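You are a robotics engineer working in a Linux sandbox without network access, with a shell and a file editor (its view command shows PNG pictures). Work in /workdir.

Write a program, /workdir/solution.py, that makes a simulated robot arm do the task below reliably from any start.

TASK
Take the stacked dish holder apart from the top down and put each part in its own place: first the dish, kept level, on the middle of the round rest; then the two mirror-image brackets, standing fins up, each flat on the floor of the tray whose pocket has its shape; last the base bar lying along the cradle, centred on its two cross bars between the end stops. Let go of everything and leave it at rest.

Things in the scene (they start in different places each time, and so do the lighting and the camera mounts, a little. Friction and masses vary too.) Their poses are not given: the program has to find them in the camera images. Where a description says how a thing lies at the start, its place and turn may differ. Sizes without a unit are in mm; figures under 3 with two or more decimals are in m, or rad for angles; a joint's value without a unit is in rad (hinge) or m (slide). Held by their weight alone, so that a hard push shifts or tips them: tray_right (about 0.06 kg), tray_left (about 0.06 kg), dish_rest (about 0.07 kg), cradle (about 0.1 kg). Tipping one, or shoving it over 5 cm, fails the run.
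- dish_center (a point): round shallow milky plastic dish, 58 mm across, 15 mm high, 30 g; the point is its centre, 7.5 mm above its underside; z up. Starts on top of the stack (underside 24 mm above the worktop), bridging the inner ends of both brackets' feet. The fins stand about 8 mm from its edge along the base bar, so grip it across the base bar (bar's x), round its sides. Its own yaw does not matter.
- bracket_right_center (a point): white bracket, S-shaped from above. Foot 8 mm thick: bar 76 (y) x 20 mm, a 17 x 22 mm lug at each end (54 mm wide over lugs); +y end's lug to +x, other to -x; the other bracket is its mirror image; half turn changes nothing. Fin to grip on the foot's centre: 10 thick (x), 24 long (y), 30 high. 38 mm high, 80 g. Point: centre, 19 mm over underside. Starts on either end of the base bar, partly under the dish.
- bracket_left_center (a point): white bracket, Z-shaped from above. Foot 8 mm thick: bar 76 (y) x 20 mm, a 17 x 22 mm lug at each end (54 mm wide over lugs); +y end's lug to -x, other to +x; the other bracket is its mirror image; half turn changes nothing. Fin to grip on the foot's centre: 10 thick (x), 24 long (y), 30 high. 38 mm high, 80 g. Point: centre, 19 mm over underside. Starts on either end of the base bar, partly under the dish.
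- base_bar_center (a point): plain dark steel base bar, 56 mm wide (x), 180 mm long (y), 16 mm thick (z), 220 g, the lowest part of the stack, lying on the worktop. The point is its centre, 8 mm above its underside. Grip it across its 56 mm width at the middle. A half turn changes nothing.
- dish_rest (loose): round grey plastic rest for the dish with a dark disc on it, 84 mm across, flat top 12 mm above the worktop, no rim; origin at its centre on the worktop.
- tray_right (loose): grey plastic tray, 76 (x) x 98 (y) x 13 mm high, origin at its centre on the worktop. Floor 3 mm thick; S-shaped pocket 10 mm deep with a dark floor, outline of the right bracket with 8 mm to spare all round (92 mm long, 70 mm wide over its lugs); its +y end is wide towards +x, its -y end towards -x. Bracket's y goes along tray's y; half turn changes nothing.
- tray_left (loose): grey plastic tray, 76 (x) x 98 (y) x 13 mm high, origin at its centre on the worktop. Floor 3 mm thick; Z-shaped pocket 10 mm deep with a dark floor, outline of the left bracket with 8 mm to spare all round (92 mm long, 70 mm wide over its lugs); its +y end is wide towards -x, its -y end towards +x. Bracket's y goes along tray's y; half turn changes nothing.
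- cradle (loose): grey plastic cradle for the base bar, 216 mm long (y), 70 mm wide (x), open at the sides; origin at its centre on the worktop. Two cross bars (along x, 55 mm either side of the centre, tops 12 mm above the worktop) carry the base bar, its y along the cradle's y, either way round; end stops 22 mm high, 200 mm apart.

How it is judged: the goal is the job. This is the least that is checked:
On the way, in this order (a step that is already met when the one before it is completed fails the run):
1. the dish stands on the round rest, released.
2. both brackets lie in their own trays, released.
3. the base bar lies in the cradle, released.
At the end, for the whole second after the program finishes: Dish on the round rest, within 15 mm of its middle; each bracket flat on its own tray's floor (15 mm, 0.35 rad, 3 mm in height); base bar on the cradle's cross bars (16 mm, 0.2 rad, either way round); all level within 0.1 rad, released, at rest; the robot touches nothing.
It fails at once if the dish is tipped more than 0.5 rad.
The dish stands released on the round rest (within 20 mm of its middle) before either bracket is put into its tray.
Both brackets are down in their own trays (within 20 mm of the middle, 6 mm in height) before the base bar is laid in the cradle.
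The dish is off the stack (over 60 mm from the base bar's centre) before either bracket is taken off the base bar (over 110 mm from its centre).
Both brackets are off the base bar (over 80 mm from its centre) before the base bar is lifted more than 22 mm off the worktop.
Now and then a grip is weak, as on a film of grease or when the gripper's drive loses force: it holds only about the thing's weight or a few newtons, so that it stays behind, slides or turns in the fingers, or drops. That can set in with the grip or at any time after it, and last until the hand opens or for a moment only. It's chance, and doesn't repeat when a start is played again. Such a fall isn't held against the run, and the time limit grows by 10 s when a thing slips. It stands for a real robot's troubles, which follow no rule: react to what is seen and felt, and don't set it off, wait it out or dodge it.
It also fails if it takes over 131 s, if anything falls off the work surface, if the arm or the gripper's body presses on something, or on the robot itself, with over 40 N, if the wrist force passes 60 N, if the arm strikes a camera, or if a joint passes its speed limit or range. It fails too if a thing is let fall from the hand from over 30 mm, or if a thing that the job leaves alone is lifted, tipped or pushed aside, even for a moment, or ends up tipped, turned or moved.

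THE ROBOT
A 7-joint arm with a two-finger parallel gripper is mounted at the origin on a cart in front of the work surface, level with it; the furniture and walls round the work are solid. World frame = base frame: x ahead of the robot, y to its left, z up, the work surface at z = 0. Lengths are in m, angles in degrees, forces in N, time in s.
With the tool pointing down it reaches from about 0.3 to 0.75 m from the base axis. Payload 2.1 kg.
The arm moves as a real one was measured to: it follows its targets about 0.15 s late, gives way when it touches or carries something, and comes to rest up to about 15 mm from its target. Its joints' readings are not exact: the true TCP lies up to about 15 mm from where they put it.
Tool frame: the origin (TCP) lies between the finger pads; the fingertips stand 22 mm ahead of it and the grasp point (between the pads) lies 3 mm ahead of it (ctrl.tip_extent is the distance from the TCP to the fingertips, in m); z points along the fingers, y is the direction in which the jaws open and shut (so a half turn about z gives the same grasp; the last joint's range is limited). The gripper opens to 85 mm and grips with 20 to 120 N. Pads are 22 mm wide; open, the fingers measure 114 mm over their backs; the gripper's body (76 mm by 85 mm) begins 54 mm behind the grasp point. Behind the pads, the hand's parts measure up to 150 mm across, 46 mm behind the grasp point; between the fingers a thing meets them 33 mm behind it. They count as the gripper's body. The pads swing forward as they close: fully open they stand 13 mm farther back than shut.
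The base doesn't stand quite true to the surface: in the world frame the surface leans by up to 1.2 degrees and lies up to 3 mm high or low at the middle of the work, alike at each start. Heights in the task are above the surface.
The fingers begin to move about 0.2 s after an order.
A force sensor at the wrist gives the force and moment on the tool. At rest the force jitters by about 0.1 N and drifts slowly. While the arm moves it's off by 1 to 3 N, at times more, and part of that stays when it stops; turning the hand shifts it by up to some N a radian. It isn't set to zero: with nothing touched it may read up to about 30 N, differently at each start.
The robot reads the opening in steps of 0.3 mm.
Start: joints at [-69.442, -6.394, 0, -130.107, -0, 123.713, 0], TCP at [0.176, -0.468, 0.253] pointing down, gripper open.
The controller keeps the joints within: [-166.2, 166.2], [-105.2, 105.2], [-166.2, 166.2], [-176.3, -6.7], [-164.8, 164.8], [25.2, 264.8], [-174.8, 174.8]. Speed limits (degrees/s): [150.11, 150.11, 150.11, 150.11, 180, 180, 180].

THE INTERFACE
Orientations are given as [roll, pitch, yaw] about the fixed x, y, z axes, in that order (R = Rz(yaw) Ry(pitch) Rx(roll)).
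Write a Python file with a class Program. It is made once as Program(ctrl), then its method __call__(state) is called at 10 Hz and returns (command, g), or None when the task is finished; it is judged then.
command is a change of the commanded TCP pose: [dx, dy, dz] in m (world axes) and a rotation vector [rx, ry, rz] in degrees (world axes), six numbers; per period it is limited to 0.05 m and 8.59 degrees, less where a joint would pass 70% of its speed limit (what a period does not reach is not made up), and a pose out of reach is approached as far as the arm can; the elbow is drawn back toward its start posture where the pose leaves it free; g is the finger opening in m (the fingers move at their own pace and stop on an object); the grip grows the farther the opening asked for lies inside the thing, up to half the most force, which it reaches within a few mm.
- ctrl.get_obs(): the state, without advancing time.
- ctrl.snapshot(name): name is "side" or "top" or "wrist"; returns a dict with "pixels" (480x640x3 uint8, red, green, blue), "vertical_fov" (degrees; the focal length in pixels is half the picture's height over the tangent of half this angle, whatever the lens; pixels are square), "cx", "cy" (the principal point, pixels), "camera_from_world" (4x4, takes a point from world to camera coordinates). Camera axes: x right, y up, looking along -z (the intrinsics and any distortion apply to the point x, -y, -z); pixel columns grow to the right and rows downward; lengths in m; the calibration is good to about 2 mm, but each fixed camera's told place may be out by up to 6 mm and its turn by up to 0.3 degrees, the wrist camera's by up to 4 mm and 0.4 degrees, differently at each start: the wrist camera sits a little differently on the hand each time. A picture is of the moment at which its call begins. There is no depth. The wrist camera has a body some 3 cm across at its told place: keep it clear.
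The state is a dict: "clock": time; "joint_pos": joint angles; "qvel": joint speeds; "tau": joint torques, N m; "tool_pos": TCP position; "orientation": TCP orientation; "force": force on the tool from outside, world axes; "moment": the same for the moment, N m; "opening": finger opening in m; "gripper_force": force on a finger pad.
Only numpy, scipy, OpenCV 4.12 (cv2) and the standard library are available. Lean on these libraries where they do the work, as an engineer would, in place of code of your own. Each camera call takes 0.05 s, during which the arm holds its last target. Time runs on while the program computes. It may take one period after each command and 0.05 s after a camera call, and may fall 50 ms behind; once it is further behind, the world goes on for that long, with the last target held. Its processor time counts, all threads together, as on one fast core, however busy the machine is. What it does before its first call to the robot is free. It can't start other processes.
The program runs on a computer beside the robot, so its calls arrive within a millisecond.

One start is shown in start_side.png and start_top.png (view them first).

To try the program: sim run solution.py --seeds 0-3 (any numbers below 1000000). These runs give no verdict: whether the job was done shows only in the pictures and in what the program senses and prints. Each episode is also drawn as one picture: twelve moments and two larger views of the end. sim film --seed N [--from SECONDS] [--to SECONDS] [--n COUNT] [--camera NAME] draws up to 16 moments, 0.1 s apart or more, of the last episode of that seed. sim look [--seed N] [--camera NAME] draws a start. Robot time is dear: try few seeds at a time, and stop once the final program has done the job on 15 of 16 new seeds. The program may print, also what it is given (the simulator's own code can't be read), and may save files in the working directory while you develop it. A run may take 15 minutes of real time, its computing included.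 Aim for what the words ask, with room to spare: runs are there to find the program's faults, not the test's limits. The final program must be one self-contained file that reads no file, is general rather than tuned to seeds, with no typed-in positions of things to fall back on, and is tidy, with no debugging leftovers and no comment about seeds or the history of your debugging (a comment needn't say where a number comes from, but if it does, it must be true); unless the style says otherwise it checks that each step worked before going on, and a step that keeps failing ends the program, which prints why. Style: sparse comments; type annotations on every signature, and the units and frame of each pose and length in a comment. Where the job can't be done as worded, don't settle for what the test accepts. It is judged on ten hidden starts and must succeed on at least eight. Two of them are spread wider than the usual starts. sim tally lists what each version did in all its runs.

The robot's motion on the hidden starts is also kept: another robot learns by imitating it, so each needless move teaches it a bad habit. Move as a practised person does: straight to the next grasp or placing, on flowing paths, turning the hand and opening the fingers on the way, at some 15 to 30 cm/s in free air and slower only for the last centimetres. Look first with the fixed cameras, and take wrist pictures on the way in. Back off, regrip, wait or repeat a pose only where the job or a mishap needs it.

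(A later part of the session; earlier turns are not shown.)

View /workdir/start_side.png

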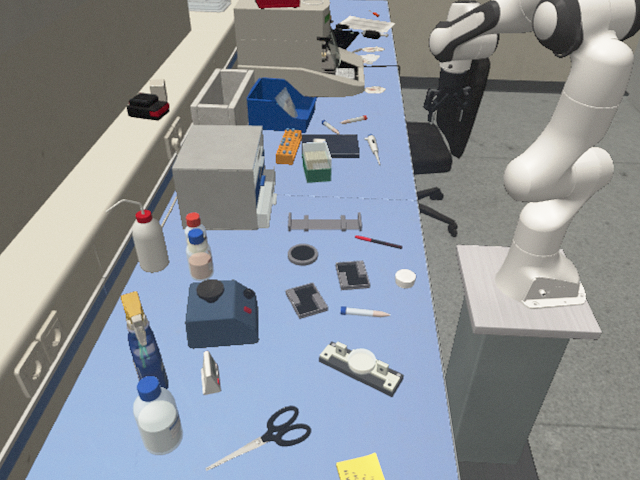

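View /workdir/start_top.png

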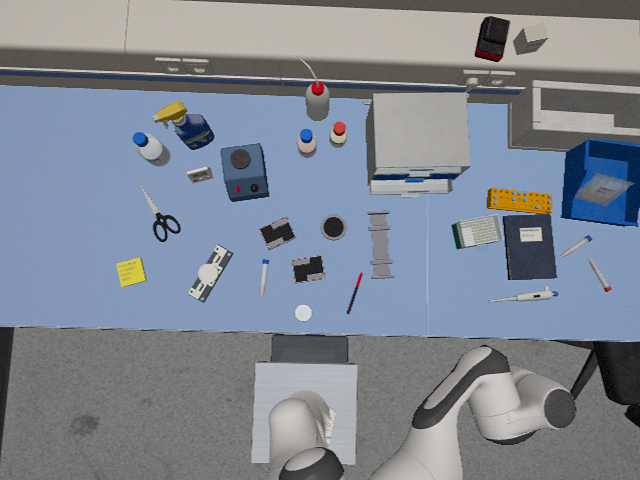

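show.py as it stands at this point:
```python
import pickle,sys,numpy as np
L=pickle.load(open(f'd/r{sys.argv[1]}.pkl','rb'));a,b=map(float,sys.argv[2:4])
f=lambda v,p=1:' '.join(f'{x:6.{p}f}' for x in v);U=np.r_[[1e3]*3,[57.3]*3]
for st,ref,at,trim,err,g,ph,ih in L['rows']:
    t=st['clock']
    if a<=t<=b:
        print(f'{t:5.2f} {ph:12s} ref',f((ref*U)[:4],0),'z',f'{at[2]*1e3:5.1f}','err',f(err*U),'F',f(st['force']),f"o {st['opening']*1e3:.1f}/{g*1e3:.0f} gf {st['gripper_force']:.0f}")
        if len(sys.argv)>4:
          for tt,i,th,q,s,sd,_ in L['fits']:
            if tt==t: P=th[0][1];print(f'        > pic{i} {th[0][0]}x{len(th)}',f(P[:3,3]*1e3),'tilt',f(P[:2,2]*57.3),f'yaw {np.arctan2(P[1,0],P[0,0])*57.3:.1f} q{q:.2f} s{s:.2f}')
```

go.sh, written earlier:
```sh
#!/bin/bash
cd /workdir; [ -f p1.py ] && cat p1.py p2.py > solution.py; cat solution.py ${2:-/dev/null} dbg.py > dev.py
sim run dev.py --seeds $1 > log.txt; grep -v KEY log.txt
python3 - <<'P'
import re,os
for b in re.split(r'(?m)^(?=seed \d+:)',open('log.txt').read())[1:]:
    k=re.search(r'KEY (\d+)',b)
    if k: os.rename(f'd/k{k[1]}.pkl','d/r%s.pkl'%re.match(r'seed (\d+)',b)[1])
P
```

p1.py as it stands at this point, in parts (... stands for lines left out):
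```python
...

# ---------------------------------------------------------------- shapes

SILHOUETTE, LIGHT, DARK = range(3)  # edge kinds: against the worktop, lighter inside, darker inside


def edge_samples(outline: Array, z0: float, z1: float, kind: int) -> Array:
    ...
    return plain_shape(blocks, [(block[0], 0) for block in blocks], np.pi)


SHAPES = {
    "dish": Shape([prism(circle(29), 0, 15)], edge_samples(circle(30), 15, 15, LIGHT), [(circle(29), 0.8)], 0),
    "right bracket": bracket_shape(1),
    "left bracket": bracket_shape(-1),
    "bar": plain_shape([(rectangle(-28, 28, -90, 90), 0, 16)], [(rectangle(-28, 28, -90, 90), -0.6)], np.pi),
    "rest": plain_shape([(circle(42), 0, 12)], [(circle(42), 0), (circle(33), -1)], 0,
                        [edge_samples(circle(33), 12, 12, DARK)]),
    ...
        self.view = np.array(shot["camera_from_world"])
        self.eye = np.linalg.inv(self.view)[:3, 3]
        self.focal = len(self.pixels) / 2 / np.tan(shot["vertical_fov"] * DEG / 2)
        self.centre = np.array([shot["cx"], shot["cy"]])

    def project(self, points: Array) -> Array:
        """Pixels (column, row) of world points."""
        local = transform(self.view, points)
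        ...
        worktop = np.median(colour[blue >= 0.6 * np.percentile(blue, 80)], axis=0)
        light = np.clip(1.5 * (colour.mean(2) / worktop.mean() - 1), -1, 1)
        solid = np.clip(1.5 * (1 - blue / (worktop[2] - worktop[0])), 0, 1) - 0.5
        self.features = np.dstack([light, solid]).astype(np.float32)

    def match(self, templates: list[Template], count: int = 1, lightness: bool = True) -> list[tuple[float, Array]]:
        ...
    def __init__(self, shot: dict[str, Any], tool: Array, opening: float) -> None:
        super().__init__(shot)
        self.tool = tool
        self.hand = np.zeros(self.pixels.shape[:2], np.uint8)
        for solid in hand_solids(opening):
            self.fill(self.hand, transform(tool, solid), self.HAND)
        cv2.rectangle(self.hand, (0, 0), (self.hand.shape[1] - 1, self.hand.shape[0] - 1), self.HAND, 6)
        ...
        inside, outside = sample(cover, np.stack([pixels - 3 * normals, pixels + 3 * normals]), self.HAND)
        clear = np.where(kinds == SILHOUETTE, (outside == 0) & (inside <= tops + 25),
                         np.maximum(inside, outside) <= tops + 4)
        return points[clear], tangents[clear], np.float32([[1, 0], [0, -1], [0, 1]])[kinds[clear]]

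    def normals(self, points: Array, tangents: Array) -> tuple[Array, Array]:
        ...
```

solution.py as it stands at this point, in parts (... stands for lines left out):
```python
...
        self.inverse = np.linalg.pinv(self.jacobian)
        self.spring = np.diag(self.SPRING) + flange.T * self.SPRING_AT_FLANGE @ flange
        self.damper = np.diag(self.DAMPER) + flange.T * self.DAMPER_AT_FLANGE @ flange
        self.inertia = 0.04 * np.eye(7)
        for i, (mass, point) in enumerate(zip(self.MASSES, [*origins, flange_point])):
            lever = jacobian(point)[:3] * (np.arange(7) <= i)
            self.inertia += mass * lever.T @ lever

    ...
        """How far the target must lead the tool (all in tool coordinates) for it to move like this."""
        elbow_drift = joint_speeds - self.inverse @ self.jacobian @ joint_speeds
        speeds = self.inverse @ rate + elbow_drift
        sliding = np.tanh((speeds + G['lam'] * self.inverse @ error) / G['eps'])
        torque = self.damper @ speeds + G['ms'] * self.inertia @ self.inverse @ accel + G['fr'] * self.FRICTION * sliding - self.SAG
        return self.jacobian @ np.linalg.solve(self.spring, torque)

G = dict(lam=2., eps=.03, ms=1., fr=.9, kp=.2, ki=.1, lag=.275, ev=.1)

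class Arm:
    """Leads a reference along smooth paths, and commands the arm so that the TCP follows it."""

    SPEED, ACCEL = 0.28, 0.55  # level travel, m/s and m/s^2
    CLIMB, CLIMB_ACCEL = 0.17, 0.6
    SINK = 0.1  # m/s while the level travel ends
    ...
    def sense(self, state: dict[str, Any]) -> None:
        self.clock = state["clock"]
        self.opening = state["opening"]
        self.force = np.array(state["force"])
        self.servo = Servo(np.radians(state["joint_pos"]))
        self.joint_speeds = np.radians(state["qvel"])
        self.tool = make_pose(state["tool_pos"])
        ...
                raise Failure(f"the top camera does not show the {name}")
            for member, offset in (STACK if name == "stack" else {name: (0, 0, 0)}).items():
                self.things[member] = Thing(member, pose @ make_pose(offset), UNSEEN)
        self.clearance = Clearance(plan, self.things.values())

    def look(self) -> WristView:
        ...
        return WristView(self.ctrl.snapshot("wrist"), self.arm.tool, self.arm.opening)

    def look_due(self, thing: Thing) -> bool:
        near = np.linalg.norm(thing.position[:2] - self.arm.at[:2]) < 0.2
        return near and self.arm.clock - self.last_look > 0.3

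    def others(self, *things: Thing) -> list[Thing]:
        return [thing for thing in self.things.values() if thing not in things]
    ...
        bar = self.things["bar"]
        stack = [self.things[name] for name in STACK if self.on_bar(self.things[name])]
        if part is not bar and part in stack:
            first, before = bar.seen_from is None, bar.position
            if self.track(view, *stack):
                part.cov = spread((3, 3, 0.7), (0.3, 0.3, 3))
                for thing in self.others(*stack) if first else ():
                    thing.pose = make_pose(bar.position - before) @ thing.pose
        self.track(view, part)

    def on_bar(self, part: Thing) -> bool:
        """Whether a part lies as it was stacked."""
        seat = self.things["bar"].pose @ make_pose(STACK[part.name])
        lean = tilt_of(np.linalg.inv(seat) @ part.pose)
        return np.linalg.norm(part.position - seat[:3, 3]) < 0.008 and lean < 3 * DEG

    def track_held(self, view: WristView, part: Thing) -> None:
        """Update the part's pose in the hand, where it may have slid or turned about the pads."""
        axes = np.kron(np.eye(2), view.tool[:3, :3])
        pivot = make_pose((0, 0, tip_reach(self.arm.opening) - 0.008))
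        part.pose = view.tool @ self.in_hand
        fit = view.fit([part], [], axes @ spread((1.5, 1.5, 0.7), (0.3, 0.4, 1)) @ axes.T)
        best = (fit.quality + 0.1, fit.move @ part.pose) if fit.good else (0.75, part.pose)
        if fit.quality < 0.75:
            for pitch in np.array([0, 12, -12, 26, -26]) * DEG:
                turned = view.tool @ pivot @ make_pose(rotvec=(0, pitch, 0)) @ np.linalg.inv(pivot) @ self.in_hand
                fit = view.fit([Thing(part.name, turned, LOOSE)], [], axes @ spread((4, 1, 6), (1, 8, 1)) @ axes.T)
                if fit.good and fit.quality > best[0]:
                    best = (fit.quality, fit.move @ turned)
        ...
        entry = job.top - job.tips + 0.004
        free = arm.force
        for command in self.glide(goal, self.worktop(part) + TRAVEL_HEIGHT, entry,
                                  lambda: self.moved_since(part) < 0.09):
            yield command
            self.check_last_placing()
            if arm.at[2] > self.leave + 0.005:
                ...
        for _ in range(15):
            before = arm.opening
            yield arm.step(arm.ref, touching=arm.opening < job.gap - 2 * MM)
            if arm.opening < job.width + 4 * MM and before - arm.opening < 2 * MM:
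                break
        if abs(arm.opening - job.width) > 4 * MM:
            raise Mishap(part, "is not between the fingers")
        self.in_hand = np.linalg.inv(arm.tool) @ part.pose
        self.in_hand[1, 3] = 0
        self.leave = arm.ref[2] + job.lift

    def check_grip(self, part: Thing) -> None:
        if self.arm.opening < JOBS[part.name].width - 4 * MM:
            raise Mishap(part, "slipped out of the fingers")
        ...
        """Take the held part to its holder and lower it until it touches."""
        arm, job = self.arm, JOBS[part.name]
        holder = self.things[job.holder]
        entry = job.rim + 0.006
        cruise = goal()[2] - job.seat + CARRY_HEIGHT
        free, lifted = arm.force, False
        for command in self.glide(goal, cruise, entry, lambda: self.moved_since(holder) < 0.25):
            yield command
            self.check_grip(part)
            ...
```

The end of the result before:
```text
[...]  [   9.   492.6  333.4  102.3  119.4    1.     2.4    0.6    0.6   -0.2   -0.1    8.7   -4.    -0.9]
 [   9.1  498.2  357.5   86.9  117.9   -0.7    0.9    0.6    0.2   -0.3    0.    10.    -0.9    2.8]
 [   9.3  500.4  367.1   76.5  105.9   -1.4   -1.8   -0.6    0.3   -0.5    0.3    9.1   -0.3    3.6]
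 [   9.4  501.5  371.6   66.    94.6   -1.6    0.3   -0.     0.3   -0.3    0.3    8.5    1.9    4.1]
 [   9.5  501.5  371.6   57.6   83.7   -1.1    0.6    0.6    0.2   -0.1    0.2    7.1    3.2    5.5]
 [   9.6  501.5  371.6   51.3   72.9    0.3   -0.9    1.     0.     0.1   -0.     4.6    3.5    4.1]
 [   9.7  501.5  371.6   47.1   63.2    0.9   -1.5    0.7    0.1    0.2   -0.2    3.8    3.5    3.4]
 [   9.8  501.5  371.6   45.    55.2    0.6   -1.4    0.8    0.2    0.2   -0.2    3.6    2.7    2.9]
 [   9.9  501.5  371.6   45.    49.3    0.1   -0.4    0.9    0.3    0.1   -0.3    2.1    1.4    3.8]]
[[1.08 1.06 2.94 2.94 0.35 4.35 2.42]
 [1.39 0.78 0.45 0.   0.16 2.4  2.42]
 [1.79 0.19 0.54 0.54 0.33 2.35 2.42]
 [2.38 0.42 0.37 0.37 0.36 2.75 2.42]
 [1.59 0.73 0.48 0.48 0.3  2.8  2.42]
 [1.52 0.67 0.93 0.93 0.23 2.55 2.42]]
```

```bash
cd /workdir; cat > ed.py <<'E'
def edit(f,*pairs):
    s=open(f).read()
    for a,b in zip(pairs[::2],pairs[1::2]):
        assert s.count(a)==1,(s.count(a),a)
        s=s.replace(a,b)
    open(f,'w').write(s)
E
python3 - <<'E'
from ed import edit
edit('p2.py',
"G['lam'] * self.inverse @ error) / G['eps'])","4 * self.inverse @ error) / 0.025)",
"G['ms'] * self.inertia","self.inertia","G['fr'] * self.FRICTION","0.9 * self.FRICTION",
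"G = dict(lam=2., eps=.03, ms=1., fr=.9, kp=.2, ki=.1, lag=.275, ev=.1)\n","",
"G['lag']","self.LAG","G['ki']","0.12","G['kp']","0.2",
"    SPEED, ACCEL = 0.28","    LAG = 0.275  # s from the reference to the TCP\n    SPEED, ACCEL = 0.28",
'''        self.force = np.array(state["force"])
''','''        self.pinch = state["gripper_force"]
        self.force = np.array(state["force"])
''',
'''            first, before = bar.seen_from is None, bar.position
            if self.track(view, *stack):
                part.cov = spread((3, 3, 0.7), (0.3, 0.3, 3))
                for thing in self.others(*stack) if first else ():
                    thing.pose = make_pose(bar.position - before) @ thing.pose
        self.track(view, part)
''','''            if self.track(view, *stack):
                for member in stack[1:]:
                    member.cov = spread((2, 2, 0.3), (0.1, 0.1, 2))
                    self.track(view, member)
                return
        self.track(view, part)

    def align_unseen(self) -> None:
        """Give what the wrist camera has not yet seen the offset and lean that it found at the stack."""
        bar = self.things["bar"]
        lean = np.cross([0, 0, 1], bar.pose[:3, 2])
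        for thing in self.things.values():
            if thing.seen_from is None:
                position = self.surveyed[thing.name][:3, 3] + bar.position - self.surveyed["bar"][:3, 3]
                thing.pose = make_pose(position, lean) @ make_pose(rotvec=(0, 0, yaw_of(thing.pose)))
''',
'''        self.clearance = Clearance(''','''        self.surveyed = {name: thing.pose for name, thing in self.things.items()}
        self.clearance = Clearance(''',
'''        near = np.linalg.norm(thing.position[:2] - self.arm.at[:2]) < 0.2
        return near and self.arm.clock - self.last_look > 0.3
''','''        distance = np.linalg.norm(thing.position[:2] - self.arm.at[:2])
        pause = 0.05 if distance < 0.07 and not self.in_sight(thing) else 0.25
        return distance < 0.16 and self.arm.clock - self.last_look > pause

    def in_sight(self, thing: Thing) -> bool:
        return self.moved_since(thing) < 0.1
''',
'''entry,
                                  lambda: self.moved_since(part) < 0.09):''','''entry, lambda: self.in_sight(part)):''',
'lambda: self.moved_since(holder) < 0.25','lambda: self.in_sight(holder)',
'entry = job.rim + 0.006','entry = max(job.rim + 0.008, 0.016)',
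'''            if arm.opening < job.width + 4 * MM and before - arm.opening < 2 * MM:''','''            if arm.pinch > 15 or arm.opening < job.width + 4 * MM and before - arm.opening < 2 * MM:''',
'''        self.leave = arm.ref[2] + job.lift
''','''        self.leave = arm.ref[2] + job.lift
        self.align_unseen()
''',
'''        fit = view.fit([part], [], axes''','''        others = self.others(part)
        fit = view.fit([part], others, axes''',
'if fit.quality < 0.75:','if 0 < fit.quality < 0.75:',
'''view.fit([Thing(part.name, turned, LOOSE)], [], axes @ spread((4, 1, 6), (1, 8, 1)) @ axes.T)''','''view.fit([Thing(part.name, turned, LOOSE)], others,
                               axes @ spread((4, 1, 6), (1, 8, 1)) @ axes.T)''',
)
edit('p1.py',
'''SILHOUETTE, LIGHT, DARK = range(3)  # edge kinds: against the worktop, lighter inside, darker inside
''','''# Kinds of edge, and how blueness and lightness rise outward across each.
SILHOUETTE, LIGHT, DARK, STEEL = range(4)
EDGE_WEIGHTS = np.float32([[1, 0], [0, -1], [0, 1], [0.5, 0.7]])
''',
'np.float32([[1, 0], [0, -1], [0, 1]])[kinds[clear]]','EDGE_WEIGHTS[kinds[clear]]',
'''    "bar": plain_shape([(rectangle(-28, 28, -90, 90), 0, 16)], [(rectangle(-28, 28, -90, 90), -0.6)], np.pi),''',
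'''    "bar": Shape([prism(BAR, 0, 16)], edge_samples(BAR, 0, 16, STEEL), [(BAR, -0.6)], np.pi),''',
'SHAPES = {','BAR = rectangle(-28, 28, -90, 90)\nSHAPES = {',
'''        self.hand = np.zeros(self.pixels.shape[:2], np.uint8)
''','',
'''        self.centre = np.array([shot["cx"], shot["cy"]])
''','''        self.centre = np.array([shot["cx"], shot["cy"]])
        self.hand = np.zeros(self.pixels.shape[:2], np.uint8)  # where the gripper hides the scene
''',
'''        self.features = np.dstack([light, solid]).astype(np.float32)''','''        in_view = sample(picture.hand, pixels, 1) == 0
        self.features = np.dstack([light * in_view, solid * in_view]).astype(np.float32)''')
E
./go.sh 0-1; python3 show.py 0 2.5 17 f | cut -c1-150
```

```text
seed 0: ran (28.32 s, 0.62 s of it while the program computed)
  peaks (forces smoothed over 0.04 s; joint_speed as a share of its limit): {'wrist_N': 12.18, 'joint_speed': 0.42}
  printed:
    8.0 lie dish: [1.5 0.  2.7] yaw 0.0 tilt 0.2 q 1.00/1.00
    13.5 lie left bracket: [-2.1 -1.3  0. ] yaw -0.7 tilt 1.1 q 0.91/0.80
    20.1 lie right bracket: [ 1.3 -0.8  0.2] yaw -0.9 tilt 0.7 q 0.96/0.71
    26.7 lie bar: [-1.4  0.2 -0.3] yaw -0.3 tilt 0.4 q 0.92/0.72
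    All four parts are in their places.
seed 1: ran (26.29 s, 0.64 s of it while the program computed)
  peaks (forces smoothed over 0.04 s; joint_speed as a share of its limit): {'wrist_N': 10.33, 'joint_speed': 0.34}
  printed:
    6.7 lie dish: [ 0.6 -0.5  2.5] yaw 0.0 tilt 0.4 q 1.00/1.00
    11.8 lie right bracket: [-0.5  0.8 -0.5] yaw -0.2 tilt 0.5 q 0.97/0.73
    17.4 lie left bracket: [1.3 0.6 0.2] yaw 0.5 tilt 1.5 q 1.00/0.83
    24.7 lie bar: [0.4 1.3 2.1] yaw -0.6 tilt 1.2 q 0.78/0.63
    All four parts are in their places.
seed 0 drawn, picture: /workdir/pics/film_26_0.png
seed 1 drawn, picture: /workdir/pics/film_26_1.png
2 run
 2.58 pick         ref    399     -0    187    -63 z 214.6 err    2.0    2.8   -0.5   -0.0    0.5    0.3 F    1.8    4.4   -7.6 o 75.9/76 gf 0
 2.67 pick         ref    409     26    177    -63 z 202.7 err    2.6    3.2    1.4   -0.0    0.4    0.3 F    2.4    5.0   -9.1 o 75.9/76 gf 0
 2.77 pick         ref    419     52    167    -63 z 193.2 err    2.0    2.8    0.9   -0.0    0.2    0.3 F    3.0    5.3   -9.9 o 75.9/76 gf 0
 2.88 pick         ref    429     78    157    -62 z 185.1 err    0.3    0.9   -1.1    0.1   -0.3    0.3 F    2.7    4.1   -8.0 o 75.9/76 gf 0
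 2.98 pick         ref    439    104    147    -62 z 176.2 err   -0.0    0.9   -2.2    0.1   -0.4    0.1 F    2.7    4.5   -7.8 o 75.9/76 gf 0
 3.08 pick         ref    449    130    137    -62 z 166.2 err    0.3    2.1   -2.1    0.0   -0.1   -0.1 F    2.3    5.9   -7.2 o 75.9/76 gf 0
 3.17 pick         ref    458    157    127    -61 z 155.7 err    0.5    2.5   -1.7   -0.1    0.1   -0.2 F    1.8    4.4   -9.0 o 75.9/76 gf 0
 3.27 pick         ref    467    183    117    -61 z 145.6 err    0.4    2.1   -1.6   -0.1    0.0   -0.2 F    2.5    4.5   -7.5 o 75.9/76 gf 0
 3.38 pick         ref    482    216    100    -60 z 135.8 err   -0.2    1.3   -1.7   -0.1   -0.2   -0.2 F    1.5    3.8   -8.7 o 75.9/76 gf 0
        > pic1 barx4  497.9  256.5   -1.5 tilt    0.4   -0.5 yaw 31.2 q0.71 s0.40
        > pic1 right bracketx1  471.8  300.3   15.1 tilt    0.4   -0.5 yaw 32.1 q1.00 s0.28
        > pic1 left bracketx1  523.2  213.1   13.9 tilt    0.4   -0.5 yaw 32.7 q0.80 s0.52
        > pic1 dishx1  498.2  256.1   22.6 tilt    0.4   -0.5 yaw 31.2 q0.84 s0.84
 3.52 pick         ref    489    232     90    -59 z 120.9 err    0.5    0.9   -1.9   -0.0   -0.9   -0.5 F    2.5    6.0   -9.1 o 75.9/76 gf 0
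 3.62 pick         ref    494    245     79    -59 z 111.4 err    0.3    3.7   -3.1    0.0   -1.0   -0.5 F    1.3    3.7   -9.1 o 75.9/76 gf 0
 3.73 pick         ref    500    256     63    -59 z 100.3 err   -1.4    2.1   -2.7    0.1   -0.9   -0.3 F    1.6    5.2   -7.4 o 75.9/76 gf 0
        > pic2 barx4  499.9  255.6    0.5 tilt    0.6    0.5 yaw 30.8 q0.75 s0.54
        > pic2 right bracketx1  474.4  300.1   16.3 tilt    0.6    0.5 yaw 31.9 q0.87 s0.59
        > pic2 left bracketx1  524.9  212.5   16.6 tilt    0.6    0.5 yaw 32.0 q0.88 s0.48
        > pic2 dishx1  500.4  255.6   24.7 tilt    0.6    0.5 yaw 30.8 q0.77 s0.76
 3.88 pick         ref    500    256     55    -59 z  80.3 err   -0.8   -1.4    1.7    0.1   -0.7   -0.6 F    2.9    6.6   -8.1 o 75.9/76 gf 0
 3.98 pick         ref    500    256     50    -59 z  68.7 err   -0.8   -0.7    2.7    0.0   -0.6   -0.6 F    2.1    5.1   -8.2 o 75.9/76 gf 0
 4.08 pick         ref    501    256     46    -59 z  58.1 err   -1.1    0.6    3.3    0.0   -0.3   -0.4 F    3.0    5.1   -7.9 o 75.9/76 gf 0
 4.17 pick         ref    501    256     45    -59 z  50.1 err   -0.6   -0.6    3.9   -0.0   -0.2   -0.3 F    1.8    4.4   -8.6 o 75.9/76 gf 0
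 4.28 pick         ref    501    256     45    -59 z  45.9 err    0.3   -1.0    3.0   -0.2   -0.1   -0.2 F    2.2    5.0   -8.4 o 75.9/50 gf 0
 4.38 pick         ref    501    256     45    -59 z  45.0 err    0.0   -0.6    0.9   -0.2    0.0   -0.1 F    1.8    5.3   -8.2 o 75.9/50 gf 0
 4.47 pick         ref    501    256     45    -59 z  44.2 err   -0.1    0.5    0.7   -0.1    0.2   -0.1 F    2.3    5.3   -8.3 o 75.9/50 gf 0
 4.58 pick         ref    501    256     45    -59 z  43.1 err    0.2    1.1    1.8    0.3    0.3   -0.2 F    2.1    4.9   -8.4 o 63.1/50 gf 0
 4.67 place/carry  ref    501    256     51    -59 z  45.6 err   -1.0    0.3   -0.7    0.4    0.2   -0.0 F    2.3    4.8   -7.8 o 57.3/50 gf 63
 4.78 place/carry  ref    501    256     63    -59 z  45.5 err   -0.7    0.1   -0.5    0.3    0.2   -0.1 F    1.8    4.6   -8.5 o 57.3/50 gf 63
 4.88 place/carry  ref    501    256     75    -59 z  45.4 err   -0.4    0.1    1.0    0.2    0.3   -0.2 F    1.9    4.6   -9.6 o 57.3/50 gf 63
 4.97 place/carry  ref    502    250     83    -59 z  51.1 err   -1.6   -0.6    2.8    0.1    0.1    0.1 F    2.1    4.4   -9.7 o 57.3/50 gf 63
 5.08 place/carry  ref    506    239     87    -59 z  61.9 err   -2.2   -1.0    4.1    0.1   -0.1    0.1 F    2.0    4.6   -9.7 o 57.3/50 gf 63
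 5.17 place/carry  ref    517    211     87    -59 z  73.8 err   -2.6   -0.5    3.5    0.2   -0.2    0.1 F    1.5    4.6   -8.7 o 57.3/50 gf 63
        > pic3 dishx1  504.2  256.5   53.0 tilt    0.5    0.1 yaw 31.1 q0.52 s0.35
        > pic3 dishx1  503.9  256.7   56.4 tilt   -0.2    1.8 yaw 31.1 q0.83 s0.51
        > pic3 dishx1  504.4  256.0   55.3 tilt   -0.9    3.0 yaw 31.1 q0.83 s0.51
        > pic3 dishx1  503.4  257.4   57.5 tilt    0.5    0.5 yaw 31.0 q0.83 s0.51
        > pic3 dishx1  506.7  251.8   55.5 tilt   -8.4   15.6 yaw 31.0 q0.52 s0.29
        > pic3 dishx1  499.9  261.9   51.7 tilt    8.7  -13.1 yaw 31.1 q0.41 s0.29
 5.33 place/carry  ref    527    187     87    -59 z  85.4 err   -1.5   -1.0    1.0    0.2   -0.1    0.1 F    1.6    5.6   -8.6 o 57.3/50 gf 63
 5.42 place/carry  ref    541    162     87    -59 z  87.5 err    0.9   -4.6   -0.2    0.1    0.0    0.2 F    0.8    7.2   -8.7 o 57.3/50 gf 63
 5.53 place/carry  ref    556    138     87    -59 z  87.8 err    0.7   -1.8   -0.5    0.0    0.1    0.1 F    1.6    5.8   -7.1 o 57.3/50 gf 63
 5.62 place/carry  ref    572    115     87    -59 z  87.6 err    0.9    2.3   -0.3    0.1    0.2    0.1 F    0.9    5.1   -8.8 o 57.3/50 gf 63
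 5.72 place/carry  ref    590     94     87    -59 z  88.6 err    0.7    3.7   -1.3    0.1    0.2    0.4 F    2.5    3.3   -7.3 o 57.3/50 gf 63
 5.83 place/carry  ref    610     73     87    -59 z  88.6 err    0.6    2.0   -1.3    0.1    0.2    0.3 F    2.1    3.8   -7.9 o 57.3/50 gf 63
 5.92 place/carry  ref    642     45     87    -60 z  87.8 err    0.3   -0.7   -0.4    0.1    0.2    0.2 F    2.5    5.2   -6.8 o 57.3/50 gf 63
        > pic4 dishx1  576.7  112.7   70.3 tilt    0.0    1.3 yaw 30.9 q1.00 s0.61
        > pic4 restx1  691.9   12.6    0.5 tilt    0.6    0.5 yaw -0.0 q0.00 s0.00
 6.08 place/carry  ref    660     31     82    -60 z  85.7 err    1.4   -3.9    1.6    0.1    0.1    0.0 F    1.9    5.2   -8.2 o 57.3/50 gf 63
 6.17 place/carry  ref    675     21     72    -60 z  85.2 err    3.8   -6.4    2.2    0.0    0.2   -0.0 F    0.1    5.7   -7.2 o 57.3/50 gf 63
 6.28 place/carry  ref    690     12     55    -60 z  85.4 err    0.9   -2.9    0.6    0.1    0.2    0.1 F    1.2    4.4   -7.3 o 57.3/50 gf 63
        > pic5 dishx1  645.9   46.6   67.9 tilt    0.3    0.9 yaw 30.8 q1.00 s0.61
        > pic5 restx1  691.9   12.6    0.5 tilt    0.6    0.5 yaw -0.0 q0.00 s0.00
 6.42 place/carry  ref    692     10     46    -60 z  75.6 err   -1.2    2.4   -1.3    0.2   -0.0    0.0 F    2.2    3.4   -8.7 o 57.3/50 gf 63
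        > pic6 dishx1  673.2   23.2   58.1 tilt    0.5    0.5 yaw 30.7 q1.00 s0.61
        > pic6 restx1  693.4   11.2   -0.4 tilt    0.8    0.9 yaw 0.0 q0.96 s0.21
        > pic6 restx1  693.4   11.2   -0.6 tilt    0.9    1.2 yaw 0.0 q0.96 s0.22
 6.58 place/carry  ref    692     10     36    -60 z  58.6 err   -0.6    0.1   -0.7    0.1   -0.2   -0.0 F    2.5    4.1   -8.5 o 57.3/50 gf 63
        > pic7 dishx1  688.2   15.5   41.1 tilt    0.6    0.3 yaw 30.7 q1.00 s0.61
        > pic7 restx1  692.0   11.4    2.2 tilt   -0.1    1.9 yaw 0.1 q1.00 s0.44
 6.72 place/carry  ref    692     10     33    -60 z  45.4 err   -1.3   -0.1    2.1    0.1   -0.2   -0.2 F    3.1    4.7   -8.4 o 57.3/50 gf 63
 6.83 place/carry  ref    692     10     32    -60 z  39.9 err   -1.3    0.7    1.1    0.1   -0.4   -0.3 F    2.8    4.5   -8.1 o 57.3/50 gf 63
 6.92 place/carry  ref    692     10     30    -60 z  34.7 err   -1.2    1.0    0.6   -0.0   -0.4   -0.3 F    1.6    5.0   -7.8 o 57.3/50 gf 63
 7.03 place/carry  ref    692     10     29    -60 z  34.3 err   -1.8   -0.2   -1.9   -0.2   -0.4   -0.2 F    2.5    4.5   -7.1 o 57.3/50 gf 63
 7.12 place        ref    692     10     33    -60 z  34.1 err   -1.7   -0.7   -2.9   -0.2   -0.5   -0.2 F    1.5    5.1   -4.5 o 57.3/76 gf 63
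 7.22 place        ref    692     10     33    -60 z  34.0 err   -1.7   -0.7   -4.3   -0.2   -0.5   -0.2 F    1.6    5.5   -3.1 o 57.3/76 gf 63
 7.33 place        ref    692     10     33    -60 z  34.2 err   -1.8   -0.7   -4.5   -0.2   -0.5   -0.2 F    1.8    5.4   -6.4 o 57.3/76 gf 63
 7.42 pick         ref    692     10     39    -60 z  33.4 err   -1.0   -0.1   -0.4   -0.2   -0.4   -0.3 F    1.7    5.1   -8.2 o 70.2/76 gf 0
 7.53 pick         ref    692     10     51    -60 z  32.9 err   -0.5    0.5    0.2   -0.2   -0.3   -0.4 F    2.3    5.0   -7.9 o 75.9/76 gf 0
 7.62 pick         ref    686     13     68    -59 z  33.9 err   -0.9    0.9    0.6   -0.3   -0.1   -0.3 F    1.9    5.0   -9.6 o 75.9/76 gf 0
 7.72 pick         ref    676     18     85    -59 z  40.1 err   -2.5    0.2    2.0   -0.3    0.0    0.1 F    1.8    5.3   -9.9 o 75.9/76 gf 0
 7.83 pick         ref    661     27    100    -59 z  52.8 err   -2.7   -1.2    2.5   -0.3   -0.1    0.2 F    3.1    5.4   -9.6 o 75.9/34 gf 0
 7.92 pick         ref    629     49    116    -59 z  70.8 err   -3.3   -1.5    1.5   -0.3   -0.2    0.2 F    2.5    5.9   -7.3 o 75.9/34 gf 0
        > pic8 restx1  692.2   11.1    2.1 tilt   -0.3    2.1 yaw 0.2 q0.99 s0.77
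        > pic8 dishx1  693.7   11.7   16.8 tilt   -0.1    2.2 yaw 31.1 q1.00 s1.00
 8.07 pick         ref    608     68    120    -59 z  96.9 err   -4.9    0.1   -0.4   -0.3   -0.2    0.5 F    2.9    5.7   -7.5 o 70.2/34 gf 0
 8.18 pick         ref    589     89    121    -59 z 108.3 err   -5.0    3.4   -0.2   -0.2   -0.0   -0.0 F    2.2    4.2   -7.6 o 55.9/34 gf 0
 8.28 pick         ref    571    111    121    -59 z 116.5 err   -1.5    1.0    0.4   -0.2    0.2   -0.4 F    2.8    4.1   -7.6 o 40.7/34 gf 0
 8.38 pick         ref    547    146    121    -59 z 120.7 err    1.6   -2.5   -0.3   -0.3    0.3   -0.4 F    1.2    3.6   -7.6 o 33.9/34 gf 0
        > pic9 barx3  495.2  251.0   -0.7 tilt    0.5    0.7 yaw 30.7 q0.93 s0.22
        > pic9 barx3  494.9  250.9   -3.5 tilt    0.7    2.3 yaw 30.6 q0.90 s0.21
        > pic9 left bracketx1  519.8  209.1   12.4 tilt    0.6    0.5 yaw 31.7 q0.92 s0.40
 8.53 pick         ref    536    168    116    -58 z 122.3 err    2.7   -0.6   -1.8   -0.2    0.2   -0.0 F    1.2    6.5   -8.6 o 33.9/34 gf 0
 8.62 pick         ref    528    186    106    -58 z 122.3 err    0.4    5.8   -1.7   -0.0    0.1    0.1 F    2.5    1.4   -8.6 o 33.9/34 gf 0
 8.72 pick         ref    523    206     91    -58 z 119.3 err    0.7    3.7    0.0    0.0   -0.0    0.0 F    2.8    4.8   -6.4 o 33.9/34 gf 0
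        > pic10 left bracketx1  522.6  210.7   15.3 tilt    0.6    0.5 yaw 31.7 q0.90 s0.82
 8.88 pick         ref    523    211     79    -58 z 108.4 err    2.2   -0.9   -0.3   -0.0   -0.2   -0.1 F    0.7    6.5   -9.2 o 33.9/34 gf 0
 8.97 pick         ref    523    211     70    -58 z 100.0 err    1.8    1.1   -1.7    0.1   -0.1   -0.1 F    2.0    4.1   -6.7 o 33.9/34 gf 0
 9.07 pick         ref    525    213     59    -58 z  89.1 err    2.1    2.2   -1.1    0.1   -0.1   -0.1 F    1.5    5.0   -7.5 o 33.9/34 gf 0
        > pic11 barx3  499.3  255.1    0.5 tilt    0.7    0.7 yaw 30.8 q0.59 s0.42
        > pic11 barx3  498.5  254.8    1.1 tilt    3.1    2.8 yaw 30.8 q0.66 s0.46
        > pic11 right bracketx1  473.7  299.8   16.1 tilt    3.1    2.8 yaw 32.2 q0.80 s0.54
        > pic11 left bracketx1  523.8  212.3   16.7 tilt    3.1    2.9 yaw 31.7 q0.88 s0.59
 9.22 pick         ref    525    214     55    -58 z  72.9 err    2.2   -1.4   -0.9    0.0   -0.2   -0.2 F    1.4    5.1   -9.2 o 33.9/34 gf 0
 9.32 pick         ref    526    214     54    -58 z  65.6 err    1.5   -1.7   -1.2   -0.0   -0.6    0.1 F    2.3    4.8   -8.1 o 33.9/34 gf 0
 9.43 pick         ref    526    214     54    -58 z  58.8 err    0.8   -1.8   -0.6   -0.0   -0.7    0.1 F    2.3    5.3   -7.5 o 33.9/2 gf 0
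 9.53 pick         ref    526    214     54    -58 z  53.6 err    0.4   -1.8    1.1   -0.0   -0.5   -0.0 F    2.3    5.2   -8.8 o 33.9/2 gf 0
 9.62 pick         ref    526    214     54    -58 z  51.3 err    0.1   -1.9    2.2   -0.1   -0.4   -0.1 F    2.7    5.1   -8.4 o 33.9/2 gf 0
 9.72 pick         ref    526    214     54    -58 z  51.2 err   -0.0   -2.0    2.3   -0.1   -0.3   -0.1 F    1.8    4.7   -8.3 o 20.7/2 gf 0
 9.82 place/carry  ref    526    214     60    -58 z  52.8 err   -1.0   -2.4    0.8   -0.1   -0.3    0.1 F    3.1    5.7   -7.9 o 8.8/2 gf 61
 9.93 place/carry  ref    526    214     72    -58 z  54.5 err   -1.9   -2.7   -1.0   -0.1   -0.4    0.3 F    2.0    5.1   -9.5 o 8.8/2 gf 61
10.03 place/carry  ref    528    209     86    -59 z  54.9 err   -1.4   -1.4    0.1   -0.0   -0.2    0.1 F    1.8    5.5  -10.8 o 8.8/2 gf 61
10.12 place/carry  ref    533    199     96    -59 z  60.4 err   -0.8    0.1    2.1    0.0   -0.0   -0.1 F    2.2    5.6  -10.8 o 8.8/2 gf 61
10.22 place/carry  ref    545    174    103    -61 z  71.9 err   -1.1    1.3    3.2    0.2    0.2   -0.1 F    0.6    6.4   -9.2 o 8.8/2 gf 61
        > pic12 left bracketx1  527.8  209.1   35.8 tilt    3.3    3.4 yaw 31.5 q0.85 s0.38
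10.38 place/carry  ref    555    152    103    -63 z  90.5 err    0.3   -0.6    2.9    0.3    0.3    0.1 F    1.7    5.4   -8.7 o 8.8/2 gf 61
10.47 place/carry  ref    567    127    103    -65 z  97.9 err    2.9   -4.1    1.7    0.2    0.5    0.2 F    1.6    7.0   -8.3 o 8.8/2 gf 61
10.57 place/carry  ref    578    102    103    -66 z 102.8 err    1.6   -1.0    0.5    0.3    0.5    0.2 F    2.0    5.7   -8.2 o 8.8/2 gf 61
10.68 place/carry  ref    590     77    103    -68 z 105.2 err    0.3    2.8   -2.0    0.4    0.5    0.3 F    2.6    4.3   -7.0 o 8.8/2 gf 61
10.78 place/carry  ref    602     52    103    -70 z 105.5 err    0.2    3.8   -2.3    0.4    0.4    0.2 F    1.1    3.4   -8.0 o 8.8/2 gf 61
10.88 place/carry  ref    613     28    103    -72 z 104.2 err    0.7    2.4   -0.9    0.3    0.3    0.1 F    1.8    4.1   -9.1 o 8.8/2 gf 61
10.97 place/carry  ref    625      3    103    -74 z 102.6 err    1.0    0.2    0.6    0.3    0.3    0.0 F    2.3    4.7   -9.0 o 8.8/2 gf 61
11.07 place/carry  ref    637    -22    103    -76 z 102.0 err    0.7   -0.9    1.2    0.2    0.3   -0.0 F    2.5    5.4  -10.3 o 8.8/2 gf 61
11.18 place/carry  ref    654    -59    103    -78 z 102.3 err    0.1   -0.5    0.9    0.2    0.3   -0.0 F    0.9    5.8   -9.6 o 8.8/2 gf 61
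        > pic13 left bracketx1  616.5   19.0   66.3 tilt    3.2    3.3 yaw 17.5 q0.85 s0.38
        > pic13 left trayx1  681.5 -120.2    1.1 tilt    3.1    2.8 yaw 7.4 q0.00 s0.00
11.32 place/carry  ref    664    -81     97    -80 z 102.8 err    1.0   -1.8    0.4   -0.0    0.2   -0.1 F    1.3    3.6   -8.9 o 8.8/2 gf 61
11.43 place/carry  ref    672    -97     87    -81 z 102.9 err    2.5   -6.0    0.4   -0.1    0.2   -0.1 F    2.2    4.7  -11.2 o 8.8/2 gf 61
11.53 place/carry  ref    678   -115     74    -80 z 101.9 err    1.1   -3.0   -0.2    0.1    0.2   -0.0 F    2.5    4.2   -9.3 o 8.8/2 gf 61
        > pic14 left bracketx1  656.0  -64.7   65.9 tilt    3.1    3.1 yaw 11.3 q0.88 s0.39
        > pic14 left trayx1  678.6 -123.0    7.8 tilt    2.7    2.9 yaw 10.8 q1.00 s0.24
11.68 place/carry  ref    679   -119     65    -80 z  90.4 err   -0.5    2.1   -1.2    0.1    0.1    0.1 F    3.5    2.1   -8.0 o 8.8/2 gf 61
11.78 place/carry  ref    678   -120     57    -80 z  80.4 err   -0.4    0.7    0.2    0.1   -0.0   -0.2 F    3.1    4.0   -8.5 o 8.8/2 gf 61
11.88 place/carry  ref    677   -120     48    -79 z  70.7 err    0.2   -0.1    1.3    0.0    0.0   -0.3 F    2.7    3.2   -9.1 o 8.8/2 gf 61
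        > pic15 left bracketx1  678.1 -118.6   34.9 tilt    3.2    2.9 yaw 10.1 q0.85 s0.38
        > pic15 left trayx1  677.5 -122.4    5.7 tilt    2.1    2.5 yaw 11.4 q1.00 s0.65
12.03 place/carry  ref    677   -120     45    -79 z  58.0 err    0.5    2.1    0.7   -0.0    0.1   -0.3 F    2.7    3.9   -9.9 o 8.8/2 gf 61
12.12 place/carry  ref    677   -120     45    -79 z  53.4 err   -0.7    1.8   -0.8   -0.0    0.2   -0.3 F    3.5    4.5   -8.8 o 8.8/2 gf 61
12.22 place/carry  ref    677   -120     43    -79 z  48.6 err   -0.8    0.9   -1.0    0.0    0.1   -0.2 F    2.8    4.9   -8.8 o 8.8/2 gf 61
12.32 place/carry  ref    677   -120     42    -79 z  45.7 err   -0.1    0.9   -0.4    0.2    0.1   -0.2 F    2.7    5.1   -9.1 o 8.8/2 gf 61
12.43 place/carry  ref    677   -120     40    -79 z  44.4 err    0.4    1.1   -0.2    0.2    0.2   -0.3 F    2.6    5.0   -8.9 o 8.8/2 gf 61
12.53 place/carry  ref    677   -120     39    -79 z  43.1 err    0.8    1.0   -0.3    0.2    0.2   -0.4 F    2.8    5.2   -8.8 o 8.8/2 gf 61
12.62 place        ref    677   -120     41    -79 z  41.8 err    0.9    0.9   -0.5    0.2    0.1   -0.4 F    1.5    5.5   -4.4 o 8.8/34 gf 61
12.72 place        ref    677   -120     41    -79 z  41.8 err    0.8    0.9   -2.1    0.2    0.1   -0.4 F    2.3    4.7   -5.7 o 8.8/34 gf 61
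12.82 place        ref    677   -120     41    -79 z  41.8 err    0.8    0.9   -2.6    0.3    0.0   -0.4 F    2.4    4.8   -6.1 o 8.8/34 gf 61
12.93 pick         ref    677   -120     47    -79 z  41.8 err    0.8    0.6   -1.0    0.2   -0.0   -0.4 F    2.7    4.7   -7.9 o 22.4/34 gf 0
13.03 pick         ref    677   -120     59    -79 z  41.7 err    0.7   -0.0   -0.9    0.2   -0.1   -0.3 F    3.0    4.5   -8.0 o 33.9/34 gf 0
13.12 pick         ref    677   -120     76    -79 z  42.6 err    0.3   -0.3   -0.3    0.2   -0.2   -0.3 F    2.5    4.8   -8.7 o 33.9/34 gf 0
13.22 pick         ref    674   -115     93    -79 z  48.8 err   -1.8    0.2    1.0    0.2   -0.1    0.1 F    2.6    4.5   -9.4 o 33.9/34 gf 0
13.32 pick         ref    670   -105    106    -78 z  61.3 err   -2.7    0.5    1.7    0.1    0.0    0.3 F    3.5    4.0   -9.2 o 33.9/34 gf 0
13.43 pick         ref    657    -79    119    -77 z  78.5 err   -2.9    0.1    1.5   -0.1    0.0    0.2 F    3.6    4.9   -7.5 o 33.9/34 gf 0
        > pic16 left trayx1  677.4 -122.5    5.5 tilt    1.6    2.4 yaw 11.4 q1.00 s0.68
        > pic16 left bracketx1  675.7 -124.0    8.6 tilt    0.8    3.2 yaw 10.8 q0.91 s0.80
13.57 pick         ref    647    -57    121    -76 z 102.5 err   -2.8    1.3    0.4   -0.2   -0.3    0.2 F    3.0    4.0   -7.8 o 33.9/34 gf 0
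13.68 pick         ref    635    -32    121    -75 z 111.9 err   -3.7    4.7    0.6   -0.2   -0.4    0.3 F    3.8    2.9   -7.5 o 33.9/34 gf 0
13.78 pick         ref    623     -7    121    -73 z 118.5 err   -1.7    1.3    1.0   -0.2   -0.4   -0.0 F    2.9    3.2   -6.4 o 33.9/34 gf 0
13.88 pick         ref    611     18    121    -72 z 121.9 err   -0.1   -2.8   -0.9   -0.3   -0.3   -0.2 F    2.0    4.8   -8.3 o 33.9/34 gf 0
13.97 pick         ref    599     43    121    -71 z 123.3 err    1.2   -4.3   -2.2   -0.3   -0.1   -0.2 F    1.2    5.2   -5.4 o 33.9/34 gf 0
14.07 pick         ref    587     68    121    -70 z 123.1 err    2.2   -3.0   -2.1   -0.3    0.0   -0.2 F    3.0    5.7   -6.6 o 33.9/34 gf 0
14.18 pick         ref    575     93    121    -68 z 122.2 err    2.3   -0.4   -1.1   -0.2    0.0   -0.1 F    2.1    5.3   -7.9 o 33.9/34 gf 0
14.28 pick         ref    563    118    121    -67 z 121.4 err    1.7    1.0   -0.3   -0.2   -0.0   -0.0 F    2.7    3.6   -8.5 o 33.9/34 gf 0
14.38 pick         ref    551    143    121    -66 z 121.1 err    1.1    0.6   -0.0   -0.2   -0.1    0.0 F    2.9    3.2   -7.8 o 33.9/34 gf 0
14.47 pick         ref    539    168    121    -65 z 121.4 err    0.8   -0.6   -0.3   -0.2   -0.1    0.0 F    2.6    4.9   -7.9 o 33.9/34 gf 0
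14.57 pick         ref    527    193    121    -63 z 121.7 err    0.8   -1.2   -0.7   -0.2   -0.0    0.0 F    2.5    4.4   -7.9 o 33.9/34 gf 0
14.68 pick         ref    515    218    121    -62 z 121.9 err    0.9   -0.8   -0.9   -0.1    0.0    0.0 F    2.3    4.7   -8.4 o 33.9/34 gf 0
14.78 pick         ref    497    255    121    -60 z 121.9 err    1.0    0.1   -0.8   -0.1    0.0   -0.0 F    2.6    4.1   -6.6 o 33.9/34 gf 0
        > pic17 barx2  498.1  252.5    0.2 tilt    2.9    2.9 yaw 30.7 q0.96 s0.62
        > pic17 right bracketx1  473.3  297.5   15.0 tilt    2.9    2.9 yaw 32.2 q0.91 s0.46
14.93 pick         ref    488    273    115    -59 z 121.7 err   -0.4    3.3   -0.6    0.1    0.0    0.0 F    1.9    4.4   -8.9 o 33.9/34 gf 0
15.03 pick         ref    481    287    103    -58 z 121.5 err   -2.6    7.1   -0.5    0.2   -0.0    0.1 F    2.5    2.9   -8.9 o 33.9/34 gf 0
15.12 pick         ref    477    300     85    -58 z 119.9 err   -0.7    3.8   -0.3    0.1   -0.1    0.0 F    1.3    5.9   -7.1 o 33.9/34 gf 0
        > pic18 barx2  501.0  254.3    1.9 tilt    2.9    2.9 yaw 30.5 q0.92 s0.75
        > pic18 right bracketx1  476.3  299.3   16.5 tilt    2.9    2.9 yaw 31.9 q0.99 s0.89
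15.28 pick         ref    478    301     80    -58 z 107.5 err    2.8   -0.7   -1.4   -0.1    0.0    0.1 F    1.4    6.6   -8.4 o 33.9/34 gf 0
15.38 pick         ref    478    301     80    -58 z  96.5 err    2.3    1.4   -2.5   -0.1    0.1    0.1 F    2.2    4.3   -7.8 o 33.9/34 gf 0
15.47 pick         ref    479    302     80    -58 z  86.3 err    0.7    2.1   -2.6   -0.1   -0.1    0.0 F    1.9    5.2   -8.8 o 33.9/34 gf 0
        > pic19 barx2  502.1  256.2    2.8 tilt    2.8    2.9 yaw 30.6 q0.92 s0.48
        > pic19 right bracketx1  477.3  301.2   17.4 tilt    2.8    3.0 yaw 32.1 q0.93 s0.73
15.62 pick         ref    479    303     74    -58 z  79.1 err    0.2   -0.7    1.1   -0.2   -0.2   -0.2 F    2.7    5.1   -8.6 o 33.9/34 gf 0
15.72 pick         ref    479    303     66    -58 z  78.4 err   -0.4   -1.2    1.8   -0.2   -0.2   -0.2 F    2.6    5.0   -7.7 o 33.9/34 gf 0
15.82 pick         ref    479    303     58    -58 z  76.3 err   -0.2   -0.9    2.4   -0.2   -0.1   -0.2 F    2.2    5.2   -7.5 o 33.9/34 gf 0
        > pic20 barx2  502.1  256.3    2.8 tilt    2.7    3.0 yaw 30.6 q0.92 s0.45
        > pic20 right bracketx1  477.3  301.3   17.4 tilt    2.7    3.0 yaw 32.1 q0.95 s0.64
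15.97 pick         ref    479    303     55    -58 z  68.2 err    0.0   -0.8   -0.1   -0.1   -0.1   -0.1 F    2.1    5.3   -8.5 o 33.9/34 gf 0
16.07 pick         ref    479    303     55    -58 z  62.7 err    0.0   -0.9   -0.9   -0.1   -0.1   -0.1 F    2.4    4.8   -7.9 o 33.9/2 gf 0
16.18 pick         ref    479    303     55    -58 z  57.8 err   -0.0   -0.8   -0.9   -0.1   -0.2   -0.2 F    2.0    4.9   -8.3 o 33.9/2 gf 0
16.27 pick         ref    479    303     55    -58 z  54.7 err    0.0   -0.4    0.0   -0.1   -0.1   -0.2 F    2.2    4.7   -8.5 o 33.9/2 gf 0
16.38 pick         ref    479    303     55    -58 z  54.2 err    0.2   -0.3    0.6   -0.1   -0.0   -0.2 F    1.9    4.9   -7.9 o 20.7/2 gf 0
16.48 place/carry  ref    479    303     61    -58 z  55.5 err   -1.1   -0.7   -0.7   -0.1   -0.1    0.0 F    3.0    5.4   -7.5 o 8.8/2 gf 60
16.57 place/carry  ref    479    303     73    -58 z  56.3 err   -1.6   -0.6   -1.5   -0.1   -0.1    0.1 F    2.0    4.9   -9.5 o 8.8/2 gf 60
16.68 place/carry  ref    480    298     88    -58 z  56.6 err   -1.4   -0.5   -0.3   -0.1   -0.0    0.2 F    1.9    5.2   -9.8 o 8.8/2 gf 60
16.77 place/carry  ref    481    287     99    -59 z  61.4 err   -1.1   -0.3    2.4   -0.0    0.1    0.1 F    1.4    5.3  -10.1 o 8.8/2 gf 60
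16.88 place/carry  ref    483    259    107    -61 z  72.6 err   -1.5   -0.0    3.8    0.3    0.1    0.1 F    2.4    5.5   -9.5 o 8.8/2 gf 60
        > pic21 right bracketx1  480.6  300.9   34.4 tilt    2.7    3.1 yaw 31.5 q0.86 s0.40
```

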